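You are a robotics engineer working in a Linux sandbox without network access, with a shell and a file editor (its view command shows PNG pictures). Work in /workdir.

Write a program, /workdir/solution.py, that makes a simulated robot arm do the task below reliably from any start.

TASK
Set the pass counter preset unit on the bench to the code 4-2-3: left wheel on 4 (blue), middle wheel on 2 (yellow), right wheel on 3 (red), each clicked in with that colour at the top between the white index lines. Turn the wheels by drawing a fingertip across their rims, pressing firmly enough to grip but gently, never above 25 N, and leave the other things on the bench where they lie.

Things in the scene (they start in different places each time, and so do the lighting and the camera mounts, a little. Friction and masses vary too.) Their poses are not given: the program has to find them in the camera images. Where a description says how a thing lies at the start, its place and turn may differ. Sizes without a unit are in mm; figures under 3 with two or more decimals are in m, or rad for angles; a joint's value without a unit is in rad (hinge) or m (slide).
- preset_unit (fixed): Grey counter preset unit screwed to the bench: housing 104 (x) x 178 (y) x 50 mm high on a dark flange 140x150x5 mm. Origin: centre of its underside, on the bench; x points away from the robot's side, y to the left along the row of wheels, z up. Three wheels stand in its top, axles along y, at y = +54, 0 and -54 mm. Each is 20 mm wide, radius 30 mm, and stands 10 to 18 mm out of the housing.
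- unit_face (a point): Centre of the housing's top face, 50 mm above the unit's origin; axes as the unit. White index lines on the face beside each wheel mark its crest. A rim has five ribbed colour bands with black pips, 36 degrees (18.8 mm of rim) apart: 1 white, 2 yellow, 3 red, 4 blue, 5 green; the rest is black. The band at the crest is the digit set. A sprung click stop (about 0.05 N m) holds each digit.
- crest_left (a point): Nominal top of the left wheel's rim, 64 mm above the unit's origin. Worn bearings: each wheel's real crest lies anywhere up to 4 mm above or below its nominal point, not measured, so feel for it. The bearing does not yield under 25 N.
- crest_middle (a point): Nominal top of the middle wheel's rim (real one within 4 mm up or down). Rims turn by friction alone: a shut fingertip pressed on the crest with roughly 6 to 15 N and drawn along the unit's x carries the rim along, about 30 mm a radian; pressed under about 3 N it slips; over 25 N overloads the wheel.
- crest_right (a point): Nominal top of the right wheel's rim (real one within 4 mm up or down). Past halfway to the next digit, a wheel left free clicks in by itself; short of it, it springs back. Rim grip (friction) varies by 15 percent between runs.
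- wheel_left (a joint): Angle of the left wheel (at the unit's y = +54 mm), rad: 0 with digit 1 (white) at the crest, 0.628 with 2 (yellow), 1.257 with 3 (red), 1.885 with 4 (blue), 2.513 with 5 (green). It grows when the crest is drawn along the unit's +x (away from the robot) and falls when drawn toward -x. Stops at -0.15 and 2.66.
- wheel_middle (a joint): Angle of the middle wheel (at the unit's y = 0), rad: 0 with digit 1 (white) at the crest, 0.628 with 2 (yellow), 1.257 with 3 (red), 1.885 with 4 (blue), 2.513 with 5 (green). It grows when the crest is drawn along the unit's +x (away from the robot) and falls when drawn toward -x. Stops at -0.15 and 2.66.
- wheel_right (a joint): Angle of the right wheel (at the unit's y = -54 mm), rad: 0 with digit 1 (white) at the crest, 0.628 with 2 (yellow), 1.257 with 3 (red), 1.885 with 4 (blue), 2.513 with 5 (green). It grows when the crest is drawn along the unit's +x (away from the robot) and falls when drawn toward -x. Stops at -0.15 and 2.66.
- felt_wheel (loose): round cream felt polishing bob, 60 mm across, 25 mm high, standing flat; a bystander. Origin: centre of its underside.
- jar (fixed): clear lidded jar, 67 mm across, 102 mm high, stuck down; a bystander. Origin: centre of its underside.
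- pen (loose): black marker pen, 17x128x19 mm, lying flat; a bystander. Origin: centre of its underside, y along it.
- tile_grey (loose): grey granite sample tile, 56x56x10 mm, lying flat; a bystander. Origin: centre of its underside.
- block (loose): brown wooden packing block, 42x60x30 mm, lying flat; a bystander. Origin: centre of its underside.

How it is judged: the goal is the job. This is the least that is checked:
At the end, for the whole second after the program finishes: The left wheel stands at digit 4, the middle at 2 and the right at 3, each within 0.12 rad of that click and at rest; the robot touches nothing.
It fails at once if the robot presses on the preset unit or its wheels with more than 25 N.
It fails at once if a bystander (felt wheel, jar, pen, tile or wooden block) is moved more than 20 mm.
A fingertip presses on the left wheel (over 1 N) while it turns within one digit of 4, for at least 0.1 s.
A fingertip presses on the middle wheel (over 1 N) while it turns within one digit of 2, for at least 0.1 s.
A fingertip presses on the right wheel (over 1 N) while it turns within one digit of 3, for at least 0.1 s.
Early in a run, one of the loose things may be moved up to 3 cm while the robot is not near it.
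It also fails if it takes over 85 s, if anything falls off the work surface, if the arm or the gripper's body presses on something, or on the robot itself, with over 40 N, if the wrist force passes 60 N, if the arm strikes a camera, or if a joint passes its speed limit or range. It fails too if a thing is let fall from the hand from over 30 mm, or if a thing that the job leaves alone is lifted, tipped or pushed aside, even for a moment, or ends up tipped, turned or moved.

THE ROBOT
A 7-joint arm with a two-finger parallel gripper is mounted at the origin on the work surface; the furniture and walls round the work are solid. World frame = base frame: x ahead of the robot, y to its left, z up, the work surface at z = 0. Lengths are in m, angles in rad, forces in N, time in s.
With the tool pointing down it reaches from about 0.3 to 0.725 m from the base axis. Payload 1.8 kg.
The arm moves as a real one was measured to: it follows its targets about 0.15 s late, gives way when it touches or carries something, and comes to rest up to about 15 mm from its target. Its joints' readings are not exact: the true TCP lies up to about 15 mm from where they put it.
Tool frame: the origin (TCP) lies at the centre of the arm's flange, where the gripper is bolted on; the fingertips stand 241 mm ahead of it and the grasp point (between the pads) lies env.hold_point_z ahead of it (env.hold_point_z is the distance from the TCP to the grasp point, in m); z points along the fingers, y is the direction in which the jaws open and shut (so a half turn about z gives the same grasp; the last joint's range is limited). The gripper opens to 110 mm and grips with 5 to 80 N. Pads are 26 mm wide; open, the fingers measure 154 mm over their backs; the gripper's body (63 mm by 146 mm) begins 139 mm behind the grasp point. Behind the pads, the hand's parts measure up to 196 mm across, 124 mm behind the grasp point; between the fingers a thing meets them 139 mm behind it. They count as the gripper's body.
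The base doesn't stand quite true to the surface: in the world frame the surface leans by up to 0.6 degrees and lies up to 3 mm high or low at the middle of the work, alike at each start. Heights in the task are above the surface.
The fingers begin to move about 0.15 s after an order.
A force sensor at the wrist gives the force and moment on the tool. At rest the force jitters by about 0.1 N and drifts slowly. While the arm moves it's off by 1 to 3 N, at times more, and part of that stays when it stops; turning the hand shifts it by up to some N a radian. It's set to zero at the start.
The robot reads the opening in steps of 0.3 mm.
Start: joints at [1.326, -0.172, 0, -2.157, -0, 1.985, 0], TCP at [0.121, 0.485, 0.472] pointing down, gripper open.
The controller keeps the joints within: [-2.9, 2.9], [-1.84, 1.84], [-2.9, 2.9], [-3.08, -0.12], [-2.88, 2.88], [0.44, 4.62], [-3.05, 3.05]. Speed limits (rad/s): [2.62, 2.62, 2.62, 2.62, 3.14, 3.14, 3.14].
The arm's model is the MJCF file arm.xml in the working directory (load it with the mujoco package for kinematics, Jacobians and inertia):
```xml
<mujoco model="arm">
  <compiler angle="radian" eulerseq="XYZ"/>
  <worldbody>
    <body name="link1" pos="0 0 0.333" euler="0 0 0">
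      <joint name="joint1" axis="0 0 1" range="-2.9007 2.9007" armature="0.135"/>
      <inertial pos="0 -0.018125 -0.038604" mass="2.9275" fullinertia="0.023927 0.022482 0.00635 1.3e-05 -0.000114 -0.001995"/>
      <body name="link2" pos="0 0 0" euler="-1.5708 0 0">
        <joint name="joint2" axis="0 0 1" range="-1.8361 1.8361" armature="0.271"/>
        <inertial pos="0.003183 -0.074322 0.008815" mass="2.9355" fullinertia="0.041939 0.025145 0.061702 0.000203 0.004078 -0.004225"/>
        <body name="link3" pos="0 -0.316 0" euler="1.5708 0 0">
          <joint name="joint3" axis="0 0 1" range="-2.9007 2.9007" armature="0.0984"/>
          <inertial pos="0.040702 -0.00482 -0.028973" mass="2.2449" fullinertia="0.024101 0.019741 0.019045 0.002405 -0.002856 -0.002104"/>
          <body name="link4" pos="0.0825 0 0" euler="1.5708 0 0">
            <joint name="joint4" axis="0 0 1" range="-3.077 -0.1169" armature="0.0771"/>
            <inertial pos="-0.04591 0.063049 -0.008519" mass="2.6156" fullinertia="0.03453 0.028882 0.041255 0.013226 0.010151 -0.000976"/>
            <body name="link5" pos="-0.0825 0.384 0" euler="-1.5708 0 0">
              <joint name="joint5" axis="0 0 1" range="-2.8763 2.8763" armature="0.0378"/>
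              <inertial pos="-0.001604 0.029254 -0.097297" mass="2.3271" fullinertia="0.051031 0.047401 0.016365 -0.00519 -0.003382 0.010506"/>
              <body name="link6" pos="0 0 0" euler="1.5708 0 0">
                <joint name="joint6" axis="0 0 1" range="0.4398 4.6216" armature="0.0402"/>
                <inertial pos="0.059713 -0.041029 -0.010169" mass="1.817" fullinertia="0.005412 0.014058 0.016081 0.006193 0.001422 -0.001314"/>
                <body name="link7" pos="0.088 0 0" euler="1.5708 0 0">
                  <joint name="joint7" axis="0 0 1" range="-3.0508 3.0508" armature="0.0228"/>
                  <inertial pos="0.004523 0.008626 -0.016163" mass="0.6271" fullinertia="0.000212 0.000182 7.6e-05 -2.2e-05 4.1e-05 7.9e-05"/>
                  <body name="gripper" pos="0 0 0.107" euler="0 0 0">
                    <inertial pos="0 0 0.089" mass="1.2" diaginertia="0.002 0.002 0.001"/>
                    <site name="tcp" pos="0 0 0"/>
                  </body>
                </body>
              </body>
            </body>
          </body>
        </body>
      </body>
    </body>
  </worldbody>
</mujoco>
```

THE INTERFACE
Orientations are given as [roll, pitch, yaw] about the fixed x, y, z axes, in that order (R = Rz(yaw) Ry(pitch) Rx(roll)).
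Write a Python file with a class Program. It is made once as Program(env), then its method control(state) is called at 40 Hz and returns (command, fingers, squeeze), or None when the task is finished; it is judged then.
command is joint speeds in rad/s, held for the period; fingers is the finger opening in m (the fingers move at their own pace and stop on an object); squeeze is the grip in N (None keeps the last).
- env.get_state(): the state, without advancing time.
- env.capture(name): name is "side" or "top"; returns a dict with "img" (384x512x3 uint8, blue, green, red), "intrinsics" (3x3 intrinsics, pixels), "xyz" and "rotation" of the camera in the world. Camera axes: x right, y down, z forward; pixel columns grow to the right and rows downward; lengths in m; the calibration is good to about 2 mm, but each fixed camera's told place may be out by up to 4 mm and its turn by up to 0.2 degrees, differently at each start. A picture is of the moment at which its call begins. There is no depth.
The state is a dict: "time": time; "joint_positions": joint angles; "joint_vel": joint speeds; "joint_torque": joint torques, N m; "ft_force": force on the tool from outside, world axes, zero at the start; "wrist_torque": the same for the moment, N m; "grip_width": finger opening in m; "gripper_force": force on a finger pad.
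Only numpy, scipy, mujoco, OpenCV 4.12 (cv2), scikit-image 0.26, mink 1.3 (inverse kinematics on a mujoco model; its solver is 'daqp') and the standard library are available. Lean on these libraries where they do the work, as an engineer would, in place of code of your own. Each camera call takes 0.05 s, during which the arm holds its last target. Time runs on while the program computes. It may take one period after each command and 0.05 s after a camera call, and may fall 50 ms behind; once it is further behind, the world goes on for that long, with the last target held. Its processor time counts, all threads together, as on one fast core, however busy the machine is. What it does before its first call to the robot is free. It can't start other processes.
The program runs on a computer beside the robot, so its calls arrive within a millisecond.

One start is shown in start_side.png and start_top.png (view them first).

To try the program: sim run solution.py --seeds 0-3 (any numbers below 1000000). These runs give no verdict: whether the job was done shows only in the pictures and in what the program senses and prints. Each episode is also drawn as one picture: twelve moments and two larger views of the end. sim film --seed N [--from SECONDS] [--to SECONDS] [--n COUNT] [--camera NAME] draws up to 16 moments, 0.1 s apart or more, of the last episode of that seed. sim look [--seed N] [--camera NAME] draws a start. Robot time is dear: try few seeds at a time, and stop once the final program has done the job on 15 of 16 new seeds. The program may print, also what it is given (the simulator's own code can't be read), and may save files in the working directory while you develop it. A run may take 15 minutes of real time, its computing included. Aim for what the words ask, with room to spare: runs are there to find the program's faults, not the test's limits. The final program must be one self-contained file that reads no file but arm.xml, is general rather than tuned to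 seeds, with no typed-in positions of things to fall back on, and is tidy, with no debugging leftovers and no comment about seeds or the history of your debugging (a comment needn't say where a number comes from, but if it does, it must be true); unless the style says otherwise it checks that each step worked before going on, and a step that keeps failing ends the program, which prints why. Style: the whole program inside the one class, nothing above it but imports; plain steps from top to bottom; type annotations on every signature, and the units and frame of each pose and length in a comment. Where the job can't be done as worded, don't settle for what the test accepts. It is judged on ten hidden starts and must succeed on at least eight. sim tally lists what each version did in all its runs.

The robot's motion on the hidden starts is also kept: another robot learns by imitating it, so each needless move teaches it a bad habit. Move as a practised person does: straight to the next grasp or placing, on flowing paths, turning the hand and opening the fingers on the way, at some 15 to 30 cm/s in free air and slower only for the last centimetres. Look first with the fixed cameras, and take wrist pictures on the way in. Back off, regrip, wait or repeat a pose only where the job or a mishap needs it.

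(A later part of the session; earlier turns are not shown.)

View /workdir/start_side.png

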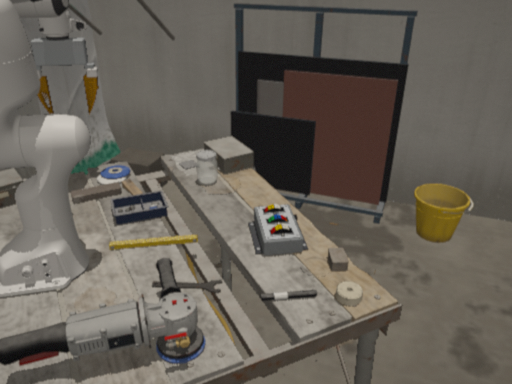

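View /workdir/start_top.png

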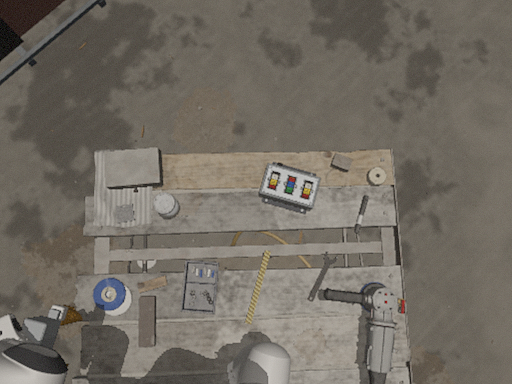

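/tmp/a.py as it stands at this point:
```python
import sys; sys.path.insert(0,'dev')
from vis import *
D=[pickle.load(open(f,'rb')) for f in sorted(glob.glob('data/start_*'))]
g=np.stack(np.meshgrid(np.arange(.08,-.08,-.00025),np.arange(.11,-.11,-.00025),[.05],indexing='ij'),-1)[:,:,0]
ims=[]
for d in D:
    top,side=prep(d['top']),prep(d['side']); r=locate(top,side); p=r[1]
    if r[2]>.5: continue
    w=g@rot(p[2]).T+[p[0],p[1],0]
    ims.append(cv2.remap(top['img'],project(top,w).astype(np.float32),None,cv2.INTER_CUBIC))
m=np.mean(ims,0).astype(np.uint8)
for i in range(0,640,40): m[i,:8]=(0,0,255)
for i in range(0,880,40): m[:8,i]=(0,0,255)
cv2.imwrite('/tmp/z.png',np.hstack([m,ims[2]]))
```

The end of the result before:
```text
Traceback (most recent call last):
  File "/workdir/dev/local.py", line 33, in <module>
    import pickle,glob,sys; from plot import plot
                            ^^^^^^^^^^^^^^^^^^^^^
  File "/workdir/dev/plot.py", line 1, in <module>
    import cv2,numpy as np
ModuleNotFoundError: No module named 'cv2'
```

```bash
cd /workdir; python dev/local.py
```

```text
1 0.15 [0.0174 0.0101 0.0094 0.0087 0.0002 0.005  0.0045] [-0.0038 -0.005   0.004  -0.0032  0.0001 -0.0035  0.004 ]
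1 0.25 [0.0174 0.0087 0.0094 0.0099 0.0002 0.0043 0.0045] [-0.0038 -0.0033  0.004  -0.0036  0.0001 -0.0028  0.004 ]
1.1 0.25 [0.017  0.0088 0.0097 0.0073 0.0002 0.0059 0.0046] [-0.0042 -0.0036  0.0043 -0.0027  0.0001 -0.0059  0.002 ]
```

```bash
cd /workdir; cat > dev/vis2.py <<'E'
import cv2,numpy as np,glob,pickle,time
from scipy.spatial.transform import Rotation
P=np.pi/5; R=.03; EZ=np.array([0,0,1.]); WY=np.array([.054,0,-.054])
BANDS=[(185,195,200),(25,160,180),(20,22,150),(135,72,25),(55,125,35)]
G=dict(black=22,plate=185,grey=130,slotx=.0295,sloty=.013,px=.045,py=.082,blur=.6,rim=.01,edge=.002,R=.03)
def project(v,p):
    u=(p-v['xyz'])@v['R']@v['intrinsics'].T
    return u[...,:2]/u[...,2:]
def prep(v):
    v=dict(v); v['R']=Rotation.from_euler('xyz',v['rotation']).as_matrix(); return v
def rot(yaw): c,s=np.cos(yaw),np.sin(yaw); return np.array([[c,-s,0],[s,c,0],[0,0,1]])
def rect(hx,hy,y=0): return np.array([[hx,y+hy,.05],[hx,y-hy,.05],[-hx,y-hy,.05],[-hx,y+hy,.05]])
def arc(a,b,y,rise,r=R):
    f=np.linspace(a,b,7); return np.c_[r*np.sin(f),np.full(7,y),.034+rise+r*np.cos(f)]
def draw(v,box,pose,rises,angles):
    Rz=rot(pose[2]); o=np.array([pose[0],pose[1],0]); eye=(v['xyz']-o)@Rz-[0,0,.05]
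    K=(G['black'],)*3; R=G['R']
    polys=[(rect(G['px'],G['py']),(G['plate'],)*3)]+[(rect(G['slotx'],G['sloty'],y),K) for y in WY]
    for y,h,th in zip(WY,rises,angles):
        m=np.arccos(np.clip((.016-h)/R,-1,1)); lo,hi=max(-m,np.arctan2(eye[0],eye[2])-np.pi/2),min(m,np.arctan2(eye[0],eye[2])+np.pi/2)
        near=np.sign(eye[1]-y)*G['rim']
        polys+=[(arc(-m,m,y+near,h,R),K),(np.r_[arc(lo,hi,y+near,h,R),arc(hi,lo,y-near,h,R)],K)]
        for k,c in enumerate(BANDS):
            a,b=max(lo,th-(k+.5)*P),min(hi,th-(k-.5)*P)
            if a<b: polys+=[(np.r_[arc(a,b,y+near,h,R),arc(b,a,y-near,h,R)],c),(np.r_[arc(a,b,y+near,h,R),arc(b,a,y+near,h,R-G['edge'])],c)]
    im=np.full((box[3]*4,box[2]*4,3),G['grey'],np.uint8)
    for p,c in polys:
        u=(project(v,p@Rz.T+o)-box[:2]+.5)*4-.5
        cv2.fillPoly(im,[np.round(u*16).astype(np.int32)],c,shift=4)
    return cv2.GaussianBlur(cv2.resize(im.astype(np.float32),None,fx=.25,fy=.25,interpolation=cv2.INTER_AREA),(5,5),G['blur'])
def window(v,pose,pts):
    u=project(v,pts@rot(pose[2]).T+[pose[0],pose[1],0])
    box=np.array(cv2.boundingRect(u.astype(np.float32)))+[-2,-2,4,4]
    m=np.zeros((box[3],box[2]),np.uint8); cv2.fillConvexPoly(m,cv2.convexHull(np.round(u-box[:2]).astype(np.int32)),1)
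    return box,m>0
def crop(v,b): return v['img'][b[1]:b[1]+b[3],b[0]:b[0]+b[2]].astype(np.float32)
def misfit(seen,drawn):
    a=seen-seen.mean(0); b=drawn-drawn.mean(0)
    return (a/a.std()-b/b.std()).ravel()
def coarse(v):
    g=np.stack(np.meshgrid(np.arange(.25,.85,.004),np.arange(-.45,.45,.004),[.055],indexing='ij'),-1)[:,:,0]
    im=cv2.remap(v['img'],project(v,g).astype(np.float32),None,cv2.INTER_LINEAR).astype(np.float32)
    f=np.dstack([im.min(2),np.ptp(im,axis=2)-0]); best=(-9,)
    X,Y=np.mgrid[-12:13,-20:21]*.004
    for yaw in np.radians(np.arange(-45,46,3)):
        x,y=X*np.cos(yaw)+Y*np.sin(yaw),Y*np.cos(yaw)-X*np.sin(yaw)
        slot=(abs(x)<.029)&(abs(y[...,None]-WY).min(-1)<.012); plate=(abs(x)<.045)&(abs(y)<.082)
        t=np.where(slot[...,None],[50,70],np.where(plate[...,None],[185,5],[130,15])).astype(np.float32)
        _,s,_,(j,i)=cv2.minMaxLoc(cv2.matchTemplate(f,t,cv2.TM_CCOEFF_NORMED))
        if s>best[0]: best=(s,*g[i+12,j+20,:2],yaw)
    return best
def gn(f,x,step,n=5):
    for i in range(n):
        J=np.array([(f(x+d)-f(x-d))/2 for d in np.diag(step)]).T
        dx=np.linalg.lstsq(J,-f(x),rcond=None)[0]; x=x+np.clip(dx,-4,4)*step
        if abs(dx).max()<.25: break
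    return x
def wheel_pts(w): return np.r_[rect(.03,.013,WY[w]),arc(-.8,.8,WY[w]-.01,0),arc(-.8,.8,WY[w]+.01,0)]
def locate(top,side):
    b=coarse(top); pose=np.array(b[1:]); th=np.zeros(3); grid=np.arange(0,4.1,.5)*P
    for w in range(3):
        box,m=window(top,pose,wheel_pts(w)); seen=crop(top,box)[m]
        th[w]=min(grid,key=lambda a:((seen-draw(top,box,pose,np.zeros(3),[a]*3)[m])**2).sum())
    face=np.r_[rect(.049,.086),wheel_pts(0),wheel_pts(2)]
    box,m=window(top,pose,face); seen=crop(top,box)[m]
    f=lambda x:misfit(seen,draw(top,box,x[:3],np.zeros(3),x[3:])[m])
    x=gn(f,np.r_[pose,th],np.array([.001,.001,.015,.04,.04,.04])); pose,th=x[:3],x[3:]; e1=f(x).std()
    box2,m2=window(side,pose,face)
    sc=cv2.matchTemplate(crop(side,box2+[-8,-8,16,16]),draw(side,box2,pose,np.zeros(3),th),cv2.TM_CCOEFF_NORMED,mask=m2.astype(np.float32))
    sh=np.array(cv2.minMaxLoc(sc)[3])-8.
    def shifted(sh): K=side['intrinsics'].copy(); K[:2,2]+=sh; return dict(side,intrinsics=K)
    box2,m2=window(shifted(sh),pose,face); seen2=crop(side,box2)[m2]
    f2=lambda x:misfit(seen2,draw(shifted(x[:2]),box2,pose,x[2:5],th)[m2])
    x=gn(f2,np.r_[sh,0,0,0],np.array([.3,.3,.001,.001,.001])); e2=f2(x).std(); rises=x[2:]; sv=shifted(x[:2])
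    th2=gn(lambda a:misfit(seen2,draw(sv,box2,pose,rises,a)[m2]),th,np.full(3,.04))
    return dict(b=b,pose=pose,th=th,th2=th2,rises=rises,shift=x[:2],e=(e1,e2),side=sv,box=box,box2=box2,m=m,m2=m2)
if __name__=='__main__':
    D=[pickle.load(open(f,'rb')) for f in sorted(glob.glob('data/start_*'))]
    T=[]; np.set_printoptions(precision=2,suppress=True,linewidth=200)
    for d in D:
        t=time.process_time(); top,side=prep(d['top']),prep(d['side']); r=locate(top,side); t=time.process_time()-t
        print('%.2f %.2f'%(t,r['b'][0]),(np.array(r['b'][1:])-r['pose'])*[1000,1000,57],r['pose'],r['th']/P+1,(r['th2']-r['th']),r['rises']*1000,r['shift'],np.array(r['e']))
        for v,b in ((top,r['box']),(r['side'],r['box2'])):
            b=np.r_[b[:2]+b[2:]//2-[32,24],64,48]
            T+=[cv2.resize(i,None,fx=3.5,fy=3.5,interpolation=cv2.INTER_CUBIC) for i in (crop(v,b),draw(v,b,r['pose'],r['rises'],r['th']))]
    cv2.imwrite('/tmp/z.png',np.vstack([np.hstack(T[i:i+8]) for i in range(0,64,8)]).clip(0,255).astype(np.uint8))
E
OMP_NUM_THREADS=1 python dev/vis2.py
```

View /tmp/z.png

```text
0.35 0.75 [-0.24 -0.41 -0.38] [0.56 0.07 0.27] [0.99 4.29 1.89] [-0.01  0.03  0.04] [-1.18 -1.43 -4.51] [2.53 1.03] [0.41 0.35]
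0.27 0.72 [ 0.49 -1.52 -0.9 ] [ 0.55 -0.05 -0.25] [1.89 4.97 1.01] [ 0.04  0.01 -0.01] [-3.77 -3.51  0.75] [-1.57 -1.42] [0.39 0.32]
0.24 0.72 [ 0.24 -0.64 -0.89] [ 0.59 -0.01  0.07] [0.97 4.34 1.42] [ 0.02 -0.01 -0.02] [-3.12  0.95 -2.47] [-0.06  0.32] [0.39 0.38]
0.30 0.77 [-1.9  -1.49 -0.2 ] [0.57 0.04 0.  ] [2.   5.01 2.03] [-0.03  0.05 -0.03] [ 0.91 -1.7   2.79] [-1.58  0.39] [0.36 0.3 ]
0.31 0.76 [-1.71 -2.16 -0.06] [ 0.48  0.04 -0.16] [1.9  4.01 1.97] [ 0.   -0.   -0.01] [-2.45  1.65  0.31] [1.08 0.06] [0.39 0.35]
0.31 0.72 [-2.66  1.07  0.52] [ 0.62  0.02 -0.06] [0.97 3.95 1.36] [ 0.01  0.04 -0.03] [-3.67 -5.64  4.16] [-0.48 -0.93] [0.44 0.47]
0.30 0.79 [-2.09  0.55  1.17] [ 0.56 -0.04 -0.07] [1.93 4.99 1.92] [0.02 0.02 0.02] [-1.69 -0.12 -2.93] [ 0.11 -1.38] [0.39 0.35]
0.25 0.70 [-2.02 -1.19 -0.51] [ 0.55 -0.01 -0.41] [1.02 5.   1.  ] [0. 0. 0.] [ 1.93  0.77 -0.76] [-1.56 -0.16] [0.33 0.31]
0.31 0.76 [-2.94 -1.4  -1.06] [0.55 0.07 0.18] [1.95 3.96 1.39] [-0.    0.04 -0.02] [-0.48 -5.02  0.52] [1.21 0.88] [0.48 0.35]
0.28 0.78 [-0.35  0.37 -0.22] [0.5  0.06 0.27] [2.01 4.94 1.96] [-0.03  0.07  0.01] [ 3.11 -5.66 -0.99] [-3.38  0.24] [0.37 0.33]
0.28 0.78 [-0.73  1.21  0.69] [0.49 0.02 0.04] [1.51 3.98 2.01] [-0.02  0.04 -0.01] [ 3.19 -2.15  3.3 ] [-1.08 -1.15] [0.45 0.32]
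0.29 0.77 [-2.55 -1.65 -0.13] [ 0.6   0.09 -0.1 ] [0.97 4.01 1.99] [ 0.02 -0.   -0.01] [-3.16  1.66  2.58] [-1.69  0.58] [0.41 0.39]
0.29 0.77 [-0.72 -0.5  -0.44] [ 0.58 -0.03  0.22] [1.95 4.52 1.94] [-0.01  0.02  0.02] [ 1.28 -1.94 -0.41] [0.43 1.38] [0.41 0.34]
0.25 0.79 [-0.93  0.21  0.44] [ 0.57  0.04 -0.27] [1.95 3.99 2.02] [ 0.02  0.   -0.05] [-1.82 -1.97  3.34] [0.1  0.67] [0.41 0.38]
0.29 0.76 [-0.66 -1.39 -0.39] [ 0.62  0.04 -0.1 ] [0.94 4.98 2.02] [ 0.06  0.04 -0.02] [-4.57  1.19  3.38] [-1.27 -0.04] [0.38 0.45]
0.35 0.76 [-1.96 -1.54  0.65] [ 0.59 -0.06 -0.27] [2.01 3.95 2.01] [-0.03  0.02 -0.03] [ 1.6  -5.95  2.  ] [ 0.38 -0.63] [0.37 0.36]
0.29 0.80 [-0.65 -0.7  -0.61] [ 0.55  0.03 -0.25] [1.95 4.56 1.92] [ 0.   -0.01  0.01] [ 0.44 -1.05 -3.28] [-0.64 -0.65] [0.4  0.35]
0.24 0.76 [-2.42  0.07 -1.17] [ 0.58 -0.1  -0.08] [0.99 4.   1.35] [0.02 0.   0.01] [ 1.06  1.31 -3.1 ] [0.62 1.06] [0.41 0.34]
0.30 0.74 [-2.98 -1.12  0.08] [ 0.56  0.06 -0.26] [0.99 4.94 2.01] [ 0.02  0.03 -0.04] [-0.58 -2.71  3.48] [-0.07  0.52] [0.4  0.36]
0.29 0.69 [-0.23 -0.3  -1.88] [ 0.58  0.02 -0.02] [1.35 4.01 0.98] [0.02 0.01 0.02] [ 1.64 -0.5  -1.68] [-0.18 -0.25] [0.5 0.4]
0.29 0.72 [-2.84 -1.54 -0.96] [ 0.58  0.01 -0.24] [1.91 4.99 1.39] [ 0.03 -0.01 -0.  ] [-3.37  2.24  0.95] [-1.84  2.34] [0.38 0.37]
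0.28 0.71 [ 1.01 -0.6  -1.6 ] [ 0.57  0.01 -0.23] [1.91 4.96 0.98] [0.04 0.01 0.  ] [-1.56  1.32  0.43] [-1.46 -0.28] [0.44 0.39]
0.28 0.75 [-1.73  1.55  0.7 ] [ 0.55 -0.07  0.09] [1.49 4.94 1.97] [-0.05  0.07  0.  ] [ 2.44 -5.46  0.07] [-0.77 -0.72] [0.41 0.32]
0.31 0.77 [-0.47 -1.39 -0.36] [ 0.55 -0.02  0.01] [1.6  4.57 1.99] [ 0.01  0.   -0.03] [-3.39  0.76  2.16] [1.91 2.18] [0.41 0.33]
0.26 0.77 [-1.91 -1.12 -1.29] [ 0.56 -0.06  0.13] [1.9  4.54 1.9 ] [ 0.01 -0.01  0.  ] [-2.63 -0.82 -2.63] [0.96 0.84] [0.43 0.34]
0.31 0.75 [-2.63  0.1  -1.54] [ 0.58 -0.01 -0.03] [1.08 3.95 1.89] [-0.    0.05  0.04] [ 2.05 -4.89 -1.73] [ 0.37 -1.76] [0.44 0.37]
0.24 0.74 [0.33 0.   0.09] [ 0.5  -0.13 -0.42] [1.92 4.98 1.07] [ 0.06  0.01 -0.04] [-3.   -3.61  3.03] [-1.18 -0.94] [0.32 0.37]
```

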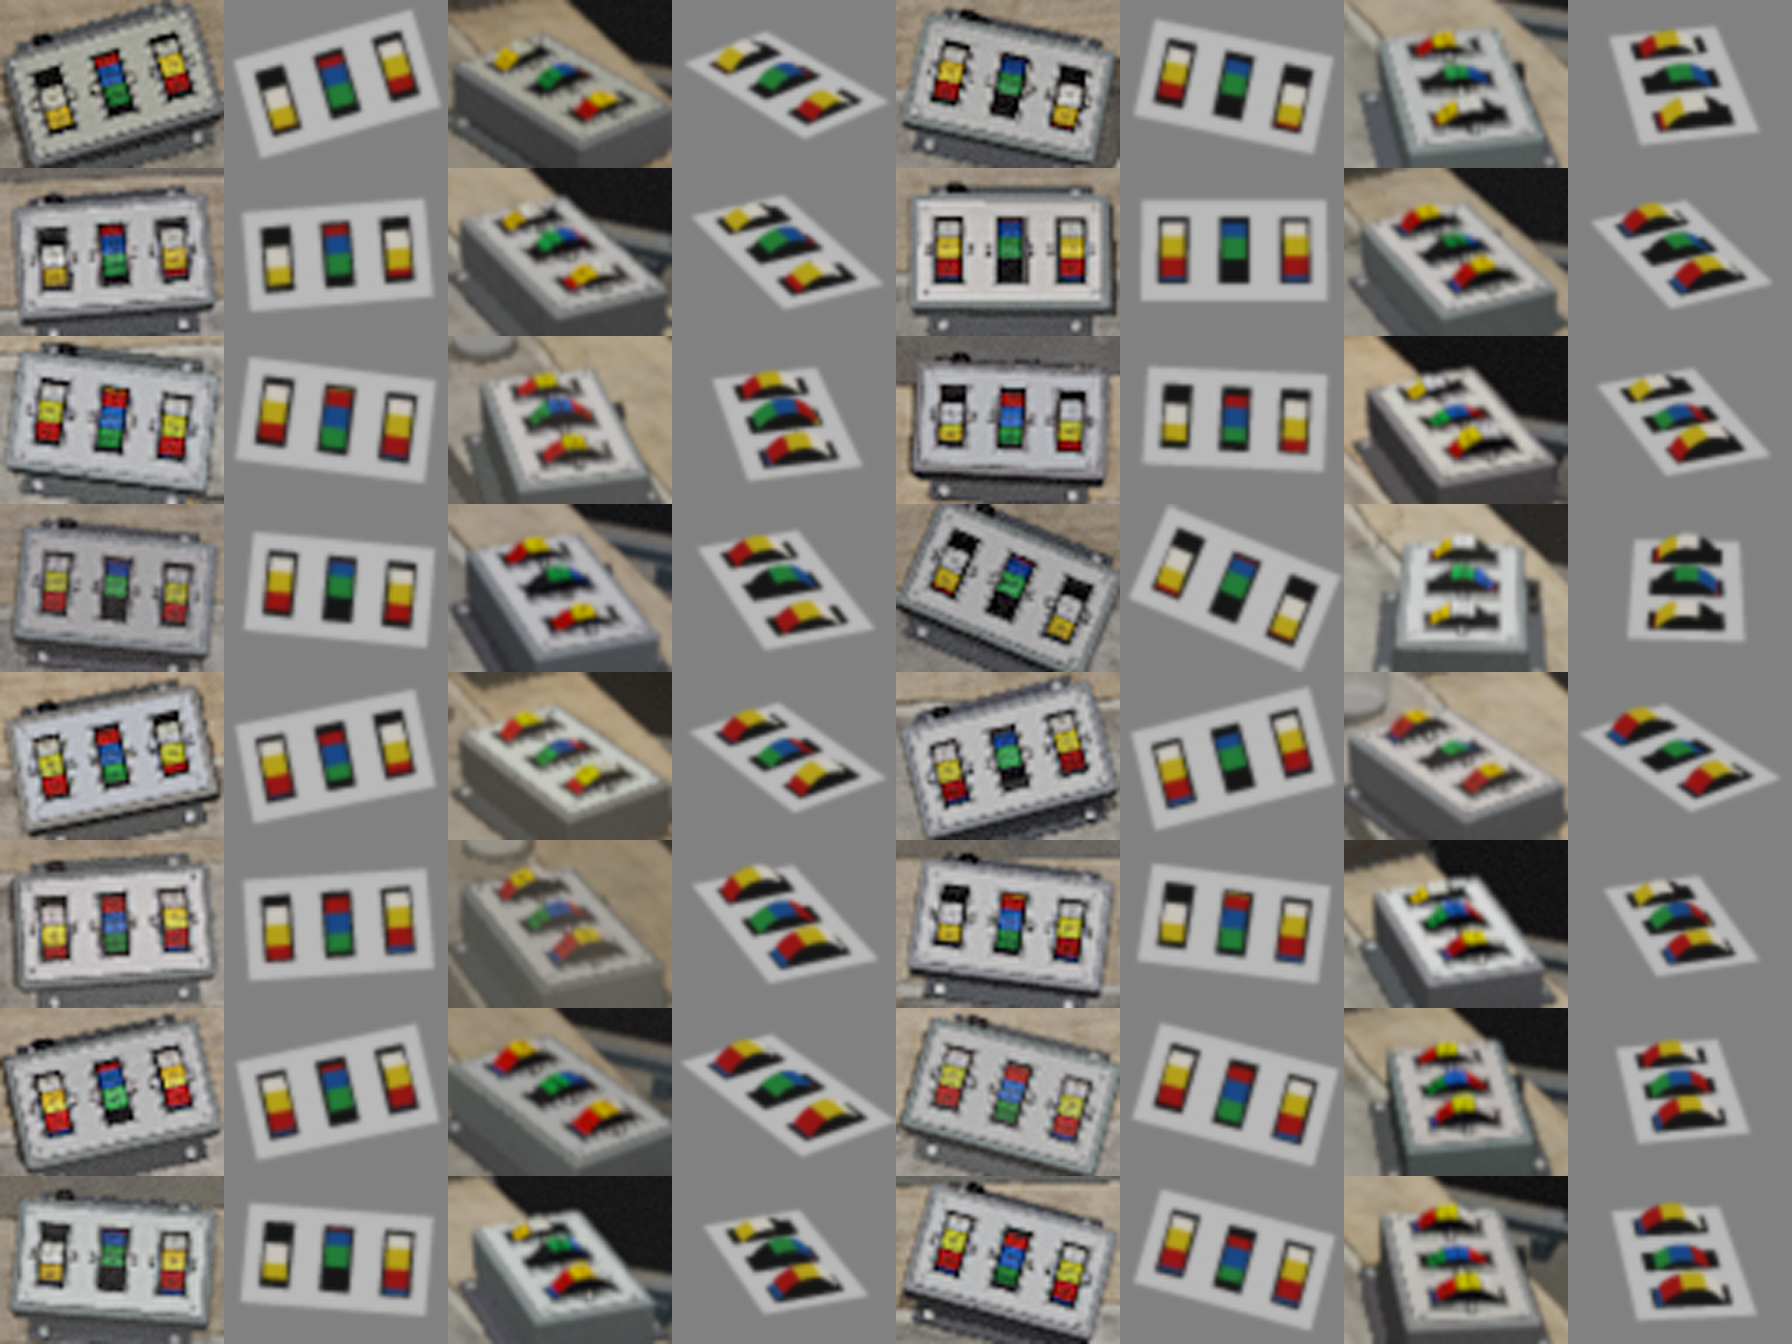

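```bash
cd /workdir; cat > /tmp/a.py <<'E'
import sys; sys.path.insert(0,'dev')
import vis2; from vis2 import *
np.set_printoptions(precision=2,suppress=True,linewidth=200)
D=[pickle.load(open(f,'rb')) for f in sorted(glob.glob('data/start_*'))]
steps=dict(black=5,plate=5,grey=5,slotx=.0005,sloty=.0005,px=.0005,py=.0005,blur=.05,rim=.0004,edge=.0005,R=.0004)
for it in range(3):
    Rs=[(prep(d['top']),locate(prep(d['top']),prep(d['side']))) for d in D]
    def cost(): return np.array([[misfit(crop(t,r['box'])[r['m']],draw(t,r['box'],r['pose'],r['rises'],r['th'])[r['m']]).var(),misfit(crop(r['side'],r['box2'])[r['m2']],draw(r['side'],r['box2'],r['pose'],r['rises'],r['th2'])[r['m2']]).var()] for t,r in Rs]).mean(0)
    c=cost(); print(c*100, 'rise mean',np.mean([r['rises'] for t,r in Rs],0)*1000,np.std([r['rises'] for t,r in Rs],0)*1000,'dth',np.std([r['th2']-r['th'] for t,r in Rs],0)*100)
    for rep in range(2):
      for k,s in steps.items():
        for sg in (1,-1):
            while True:
                G[k]+=sg*s; c2=cost()
                if c2.sum()<c.sum()-1e-5: c=c2
                else: G[k]-=sg*s; break
    print({k:round(v,4) for k,v in G.items()})
E
OMP_NUM_THREADS=1 python /tmp/a.py
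cat > dev/e2.py <<'E'
class Program(Base):
    name='e2'
    def run(s):
        s.snap(('top','side')); top,side=[prep(dict(v)) for v in s.pics]
        r=locate(top,side); p=r['pose']; s.info=r; ex,ey=rot(p[2]).T[:2]
        p0,Rm=s.fk(s.qc); y0=np.arctan2(Rm[1,0],Rm[0,0]); p3=np.array([p[0],p[1],.1])+.054*ey
        B=np.array([p0,p0+(p3-p0)*[.35,.35,0],p3+[0,0,.1],p3]); N=120
        for i in range(1,N+1):
            u=i/N; u=u*u*(3-2*u)
            yield from s.step(np.array([(1-u)**3,3*u*(1-u)**2,3*u*u*(1-u),u**3])@B,y0+(p[2]-y0)*u)
            if i%10==0: s.snap(('top','side'))
        yield from s.wait(.4); s.snap()
E
mk(){ (sed '/^if __name__/,$d' dev/vis2.py; cat dev/base.py dev/$1.py) > dev/run_$1.py; }; mk e2; sim run dev/run_e2.py --seeds 0-5
cat > /tmp/b.py <<'E'
import sys; sys.path.insert(0,'dev')
from vis2 import *
exec(open('dev/base.py').read()); Base.run=lambda s:None; B=Base(None)
rows=[]
for f in sorted(glob.glob('data/e2_*'))[:4]:
    d=pickle.load(open(f,'rb'))
    for name in ('top','side'):
        T=[]
        for v in [v for v in d['pics'] if v['name']==name][:12]:
            v=prep(v); tip,Rm=B.fk(v['st']['joint_positions']); c=project(v,tip-.04*Rm[:,2]).astype(int)
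            im=cv2.resize(cv2.getRectSubPix(v['img'],(61,61),tuple(c.astype(float))),None,fx=2.6,fy=2.6,interpolation=cv2.INTER_CUBIC)
            cv2.circle(im,tuple(((project(v,tip)-c+30.5)*2.6).astype(int)),2,(255,0,255),-1); cv2.putText(im,'%.2f %.2f w%.0f'%(tip[1],tip[2],v['st']['grip_width']*1000),(2,12),0,.45,(255,255,0)); T.append(im)
        rows.append(np.hstack(T))
cv2.imwrite('/tmp/z.png',np.vstack(rows))
E
python /tmp/b.py
```

View /tmp/z.png

```text
[16.43 12.93] rise mean [-0.77 -1.57  0.32] [2.36 2.59 2.47] dth [2.63 2.26 2.25]
{'black': 32, 'plate': 185, 'grey': 120, 'slotx': 0.029, 'sloty': 0.013, 'px': 0.0445, 'py': 0.0815, 'blur': 0.7, 'rim': 0.0088, 'edge': 0.0015, 'R': 0.0296}
[15.    9.46] rise mean [-0.87 -0.81  0.36] [2.37 2.5  2.41] dth [2.66 2.17 2.26]
{'black': 27, 'plate': 185, 'grey': 120, 'slotx': 0.029, 'sloty': 0.013, 'px': 0.044, 'py': 0.0815, 'blur': 0.7, 'rim': 0.0092, 'edge': 0.001, 'R': 0.0296}
[14.71  9.42] rise mean [-1.09 -0.92  0.15] [2.36 2.53 2.41] dth [2.34 2.21 2.26]
{'black': 27, 'plate': 185, 'grey': 120, 'slotx': 0.029, 'sloty': 0.013, 'px': 0.044, 'py': 0.0815, 'blur': 0.7, 'rim': 0.0092, 'edge': 0.001, 'R': 0.0296}
seed 0: ran (6.34 s, 0.29 s of it while the program computed)
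  peaks (forces smoothed over 0.04 s; joint_speed as a share of its limit): {'wrist_N': 4.58, 'joint_speed': 0.34}
seed 1: ran (6.37 s, 0.33 s of it while the program computed)
  peaks (forces smoothed over 0.04 s; joint_speed as a share of its limit): {'wrist_N': 4.33, 'joint_speed': 0.32}
seed 2: ran (6.31 s, 0.26 s of it while the program computed)
  peaks (forces smoothed over 0.04 s; joint_speed as a share of its limit): {'wrist_N': 5.03, 'joint_speed': 0.4}
seed 3: ran (6.27 s, 0.23 s of it while the program computed)
  peaks (forces smoothed over 0.04 s; joint_speed as a share of its limit): {'wrist_N': 4.95, 'joint_speed': 0.37}
seed 4: ran (6.35 s, 0.3 s of it while the program computed)
  peaks (forces smoothed over 0.04 s; joint_speed as a share of its limit): {'wrist_N': 4.2, 'joint_speed': 0.33}
seed 5: ran (6.35 s, 0.3 s of it while the program computed)
  peaks (forces smoothed over 0.04 s; joint_speed as a share of its limit): {'wrist_N': 4.93, 'joint_speed': 0.36}
seed 0 drawn, picture: /workdir/pics/film_40_0.png
seed 1 drawn, picture: /workdir/pics/film_40_1.png
seed 2 drawn, picture: /workdir/pics/film_40_2.png
seed 3 drawn, picture: /workdir/pics/film_40_3.png
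seed 4 drawn, picture: /workdir/pics/film_40_4.png
seed 5 drawn, picture: /workdir/pics/film_40_5.png
6 run
```

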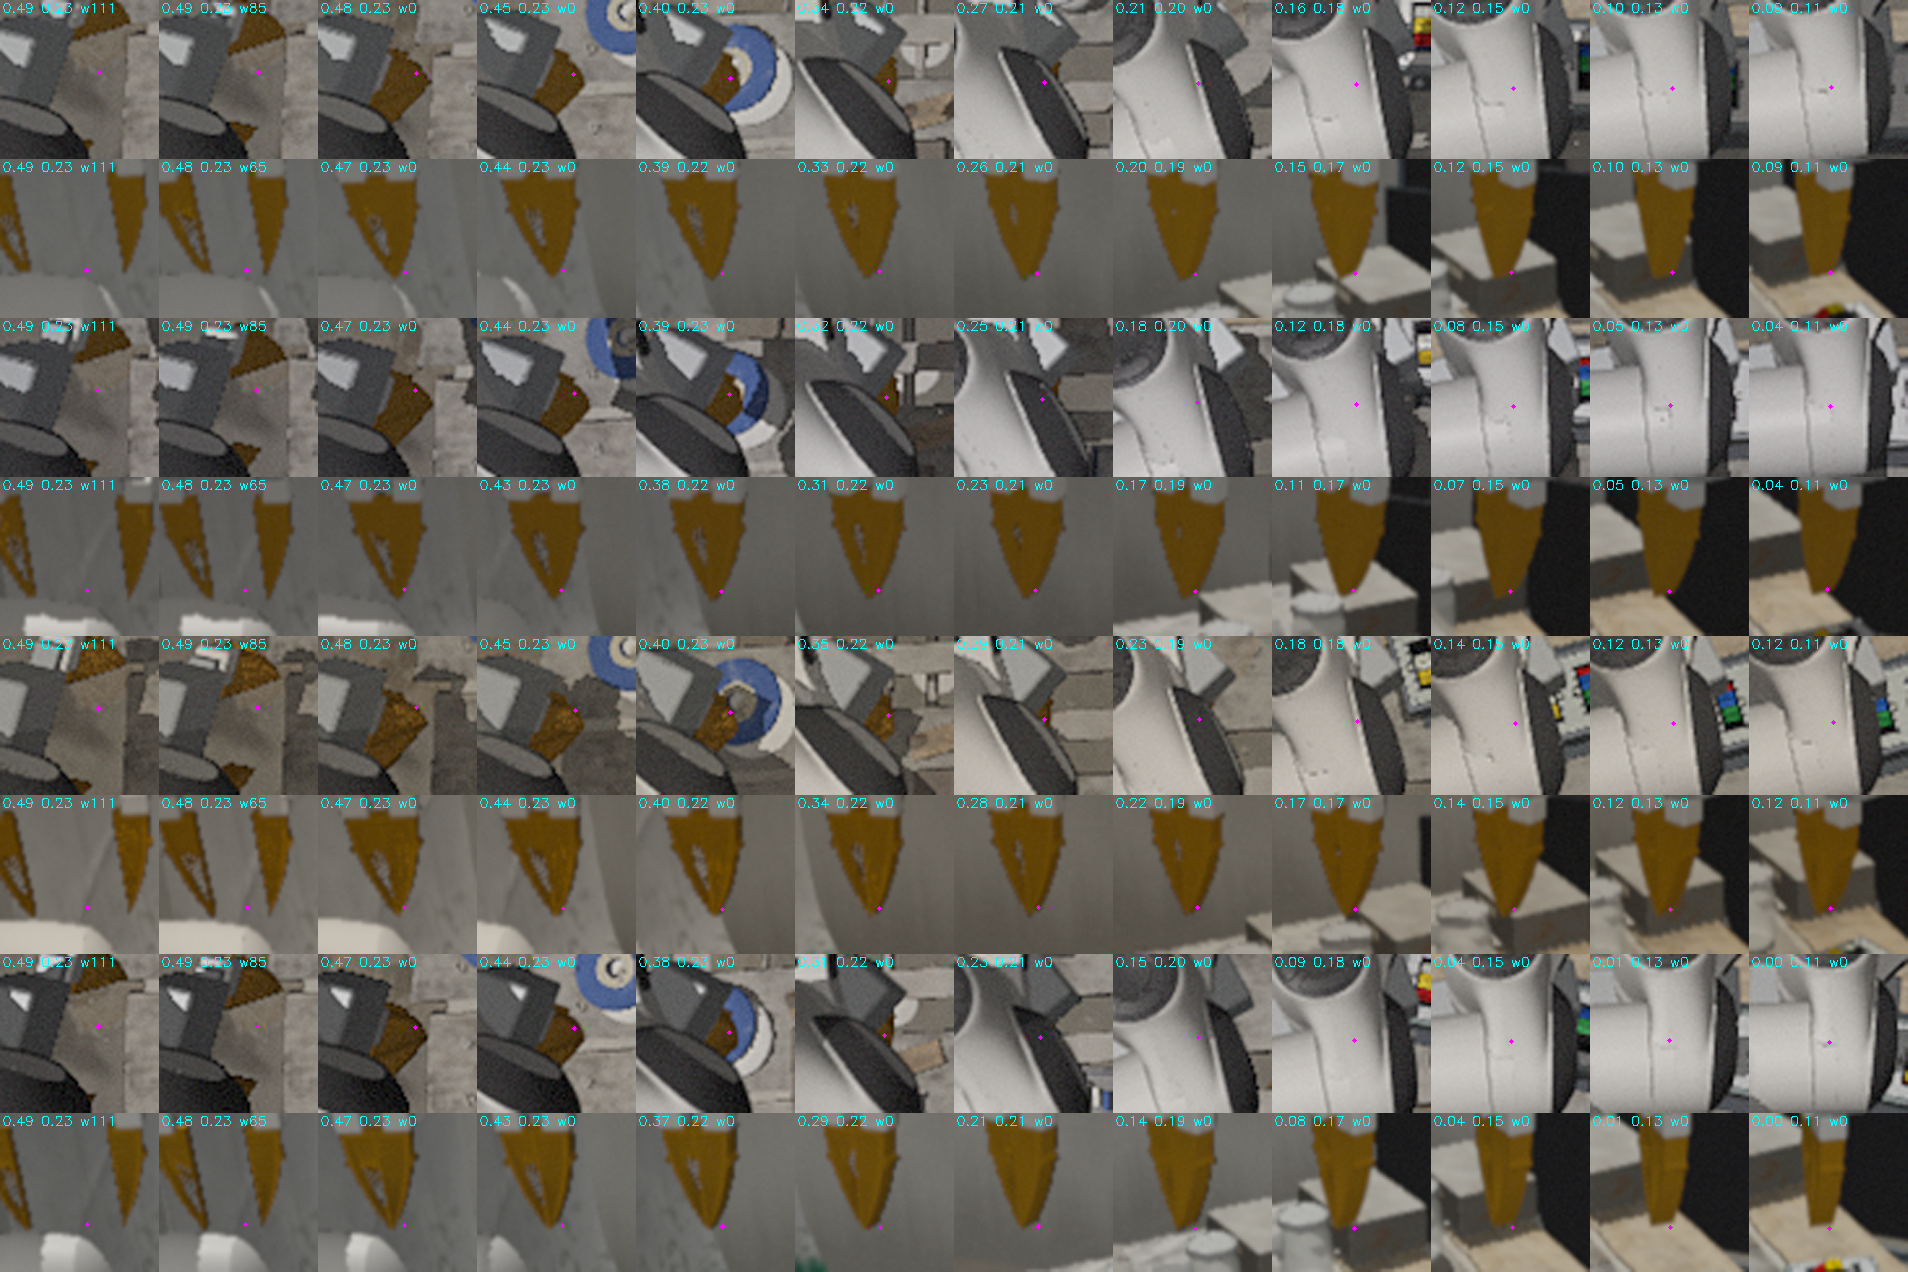

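```bash
cd /workdir; sed -i "s/^G=dict.*/G=dict(black=27,plate=185,grey=120,slotx=.029,sloty=.013,px=.044,py=.0815,blur=.7,rim=.0092,edge=.001,R=.0296)/" dev/vis2.py
cat > dev/fing.py <<'E'
import sys; sys.path.insert(0,'dev')
from vis2 import *
exec(open('dev/base.py').read()); Base.run=lambda s:None; B=Base(None)
np.set_printoptions(precision=2,suppress=True,linewidth=220)
S=np.array([[0,.008,.002],[.03,.011,.014],[.065,.013,.025],[.095,.013,.022]])
def hullpts(tip,Rm,S): return tip+np.array([(a*x,b*y,-s) for s,x,y in S for a in(1,-1) for b in(1,-1)])@Rm.T
def sil(u,box):
    im=np.zeros((box[3]*4,box[2]*4),np.uint8); cv2.fillConvexPoly(im,cv2.convexHull(np.round(((u-box[:2]+.5)*4-.5)*16).astype(np.int32)),255,shift=4)
    return cv2.GaussianBlur(cv2.resize(im,None,fx=.25,fy=.25,interpolation=cv2.INTER_AREA).astype(np.float32)/255,(5,5),.7)
def orange(v,box):
    c=crop(v,box); o=c[...,2]-1.25*c[...,0]; lv=np.median(o[o>.5*np.percentile(o,98)]); return np.clip(o/lv,0,1)
def setup(v,tip,Rm,reach):
    u=project(v,hullpts(tip,Rm,S)); c=project(v,tip); f=v['intrinsics'][0,0]/np.linalg.norm(tip-v['xyz']); r=int(reach*f)
    box=np.r_[np.round(c).astype(int)-r,2*r+1,2*r+1]; m=np.hypot(*np.mgrid[-r:r+1,-r:r+1])<=r
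    return u,box,m,c
def find(v,tip,Rm,reach):
    u,box,m,c=setup(v,tip,Rm,reach); big=box+[-10,-10,20,20]; o=orange(v,big)
    sc=cv2.matchTemplate(o,sil(u,box),cv2.TM_SQDIFF,mask=m.astype(np.float32)); k=np.array(cv2.minMaxLoc(sc)[2])
    seen=o[k[1]:k[1]+box[3],k[0]:k[0]+box[2]]
    f=lambda x:(seen-sil(u+x,box))[m]; x=gn(f,np.zeros(2),np.full(2,.3))
    return x+k-10,seen,sil(u+x,box),m,x,box,(f(x)**2).sum()/sil(u,box)[m].sum()
def load():
  out=[]
  for f in sorted(glob.glob('data/e2_*')):
    d=pickle.load(open(f,'rb')); r=locate(prep(d['pics'][0]),prep(d['pics'][1])); L=[]
    for v in d['pics']:
        v=prep(v); q=v['st']['joint_positions']; tip,Rm=B.fk(q)
        if v['st']['grip_width']>.001 or (v['name']=='top' and tip[1]<.43): continue
        if v['name']=='side': v['intrinsics']=r['side']['intrinsics']
        jp=np.zeros((3,7)); mujoco.mj_jac(B.m,B.d,jp,None,tip,7)
        L.append((v,tip,Rm,.07 if v['name']=='side' else .03,jp))
    out.append(L)
  return out
if __name__=='__main__':
  Ls=load()
  for it in range(6):
    Fs=[(l,find(*l[:4])) for L in Ls for l in L]
    def res(p):
        S2=S.copy(); S2[:,1:]=p[:8].reshape(4,2); S2[1:3,0]=p[8:]
        return np.concatenate([(F[1]-sil(project(l[0],hullpts(l[1],l[2],S2))+F[4],F[5]))[F[3]] for l,F in Fs])
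    p=gn(res,np.r_[S[:,1:].ravel(),S[1:3,0]],np.r_[np.full(8,.0007),.002,.002],2); S[:,1:]=p[:8].reshape(4,2); S[1:3,0]=p[8:]; print(res(p).std(),S.ravel()*1000)
  rows=[]
  for L in Ls:
    Fs=[find(*l[:4]) for l in L]
    print(' '.join('%s(%.1f %.1f %.2f)'%(l[0]['name'][0],*F[0],F[-1]) for l,F in zip(L,Fs)))
    H=np.vstack([np.array([(project(l[0],l[1]+j*1e-3)-project(l[0],l[1]))*1e3 for j in l[4].T]).T for l in L]); y=np.concatenate([F[0] for F in Fs])
    dq=np.linalg.solve(H.T@H/.4**2+np.eye(7)/.008**2,H.T@y/.4**2); print('  dq',dq*1000,'offset first',L[0][4]@dq*1000,'last',L[-1][4]@dq*1000,'res',(y-H@dq).round(1))
    rows.append(np.hstack([cv2.resize(np.dstack([F[2],F[1],F[2]])*F[3][...,None],(140,140),interpolation=cv2.INTER_NEAREST) for F in Fs[:6]+Fs[-7:]]))
  cv2.imwrite('/tmp/z.png',np.vstack(rows)*255)
E
OMP_NUM_THREADS=1 python dev/fing.py 2>&1 | grep -v WARN
```

View /tmp/z.png

```text
0.12862384 [ 0.   11.2   2.   25.84 11.78 13.23 66.55 13.83 27.69 95.   18.6  18.33]
0.11806254 [ 0.   12.69  1.09 29.49 12.62 15.4  68.89 13.35 30.06 95.   19.11 22.81]
0.11639118 [ 0.   13.06  0.23 29.58 12.99 15.61 75.05 12.86 33.17 95.   15.82 28.35]
0.115913 [ 0.   13.23  0.32 29.93 12.97 15.8  85.15 12.67 37.21 95.   15.62 25.14]
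0.115793884 [ 0.   13.35 -0.42 29.97 12.92 15.89 88.51 12.66 38.75 95.   15.09 19.54]
0.11610047 [ 0.   13.32 -0.33 28.95 12.91 15.51 95.53 12.63 41.63 95.    9.49 19.54]
t(0.0 1.8 0.02) s(-1.4 0.5 0.16) t(-0.3 1.8 0.05) s(-1.5 0.3 0.10) s(-1.4 0.2 0.05) s(-1.5 0.0 0.02) s(-1.4 -0.1 0.01) s(-1.4 -0.1 0.00) s(-1.4 -0.6 0.00) s(-1.3 -0.2 0.02) s(-1.3 0.4 0.10) s(-1.3 0.3 0.13) s(-1.4 0.2 0.13) s(-1.4 0.1 0.13)
  dq [ 4.27  3.5   1.92  3.22  5.23 -6.66  0.  ] offset first [-4.69  0.01 -0.79] last [-2.17  4.41 -1.16] res [ 0.  -0.1  0.1  0.  -0.1 -0.   0.  -0.1 -0.  -0.1 -0.1 -0.2 -0.1 -0.2 -0.1 -0.2 -0.1 -0.6  0.  -0.1  0.   0.5 -0.   0.3 -0.1  0.2 -0.1  0.2]
t(1.7 3.5 0.03) s(-1.7 2.0 0.17) t(1.2 3.4 0.02) s(-1.8 1.7 0.13) s(-1.9 1.5 0.07) s(-2.0 1.3 0.03) s(-1.9 0.9 0.01) s(-1.8 0.7 0.00) s(-1.7 0.1 0.01) s(-1.5 0.9 0.02) s(-1.7 1.1 0.06) s(-1.8 0.9 0.07) s(-1.7 0.7 0.07) s(-1.7 0.7 0.07)
  dq [ 5.02  2.93 -1.93 -4.89 15.05 -1.91  0.  ] offset first [-6.48 -1.3  -3.9 ] last [-4.28  4.74 -4.01] res [ 0.8  1.2  0.2  0.5  0.5  1.   0.2  0.3  0.1  0.2  0.1  0.1  0.2 -0.2  0.2 -0.3  0.3 -0.8  0.5  0.1  0.3  0.3  0.3  0.2  0.3 -0.1  0.4 -0.1]
t(-1.1 4.0 0.03) s(-4.0 0.3 0.17) t(-1.1 4.2 0.02) s(-4.1 0.2 0.13) s(-4.1 0.0 0.11) s(-4.3 -0.1 0.04) s(-4.2 -0.3 0.02) s(-4.0 -0.4 0.01) s(-4.0 -0.5 0.01) s(-4.1 -0.5 0.02) s(-3.9 -0.2 0.06) s(-3.9 -0.3 0.13) s(-3.9 -0.1 0.13) s(-3.8 -0.1 0.14)
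  dq [ 13.07   5.66   8.91   5.89   6.54 -14.85   0.  ] offset first [-12.94   0.37  -1.31] last [-6.17 12.66 -1.84] res [-0.9 -1.2  0.2 -0.6 -0.6 -0.8 -0.  -0.6 -0.2 -0.6 -0.5 -0.4 -0.6 -0.3 -0.5 -0.2 -0.5 -0.1 -0.6  0.1 -0.4  0.5 -0.4  0.5 -0.4  0.7 -0.4  0.7]
t(-0.2 2.2 0.03) s(-2.1 1.1 0.15) t(-0.9 2.5 0.04) s(-2.2 0.9 0.12) s(-2.3 0.3 0.04) s(-2.2 -0.1 0.02) s(-2.0 -0.4 0.01) s(-1.7 -0.4 0.01) s(-1.8 -0.7 0.02) s(-1.5 -0.1 0.02) s(-1.3 -0.5 0.06) s(-1.2 -0.6 0.15) s(-1.2 -0.8 0.17) s(-1.2 -0.7 0.17)
  dq [ 7.85  1.16  0.31 -0.47 10.02 -2.04  0.  ] offset first [-6.86  0.94 -0.96] last [-1.27  6.65 -1.03] res [ 0.1 -0.5  0.1  0.6 -0.3 -0.1 -0.1  0.5 -0.2 -0.  -0.3 -0.2 -0.2 -0.3 -0.1 -0.2 -0.3 -0.3 -0.1  0.4  0.1  0.1  0.1  0.   0.2 -0.2  0.2 -0.1]
t(-0.0 4.1 0.03) s(-4.8 0.9 0.17) t(-0.4 4.0 0.04) s(-4.9 0.6 0.13) s(-5.0 0.2 0.06) s(-5.0 -0.0 0.03) s(-4.7 -0.2 0.02) s(-4.3 -0.3 0.02) s(-4.1 -0.9 0.02) s(-3.9 -0.8 0.02) s(-3.6 -0.4 0.04) s(-3.5 -0.1 0.15) s(-3.5 -0.2 0.16) s(-3.5 -0.2 0.16)
  dq [ 14.84   0.02  -1.58   0.6   20.36 -15.02   0.  ] offset first [-13.26  -1.39  -1.01] last [-6.74  9.48 -1.  ] res [-0.5 -1.4 -0.4 -0.  -0.5 -1.4 -0.6 -0.2 -0.7 -0.5 -0.7 -0.5 -0.6 -0.3 -0.4 -0.1 -0.4 -0.5 -0.4 -0.2 -0.2  0.3 -0.1  0.6 -0.2  0.5 -0.2  0.5]
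t(0.4 3.2 0.03) s(-3.7 0.9 0.16) t(0.2 3.1 0.03) s(-3.8 0.6 0.10) s(-3.8 0.1 0.05) s(-3.7 -0.1 0.03) s(-3.4 -0.3 0.01) s(-3.3 -0.3 0.01) s(-2.9 -0.7 0.02) s(-2.8 0.3 0.05) s(-3.1 0.8 0.07) s(-3.1 0.7 0.12) s(-3.1 0.7 0.12) s(-3.1 0.8 0.13)
  dq [  8.79  10.17  -0.13  11.1   18.03 -21.86   0.  ] offset first [-10.12  -1.07  -1.69] last [-5.56  9.01 -3.28] res [-0.1 -0.9 -0.6 -0.1  0.1 -0.9 -0.6 -0.3 -0.6 -0.6 -0.5 -0.5 -0.4 -0.6 -0.4 -0.5  0.  -0.8  0.1  0.2 -0.1  0.7 -0.1  0.6 -0.1  0.6 -0.1  0.7]
```

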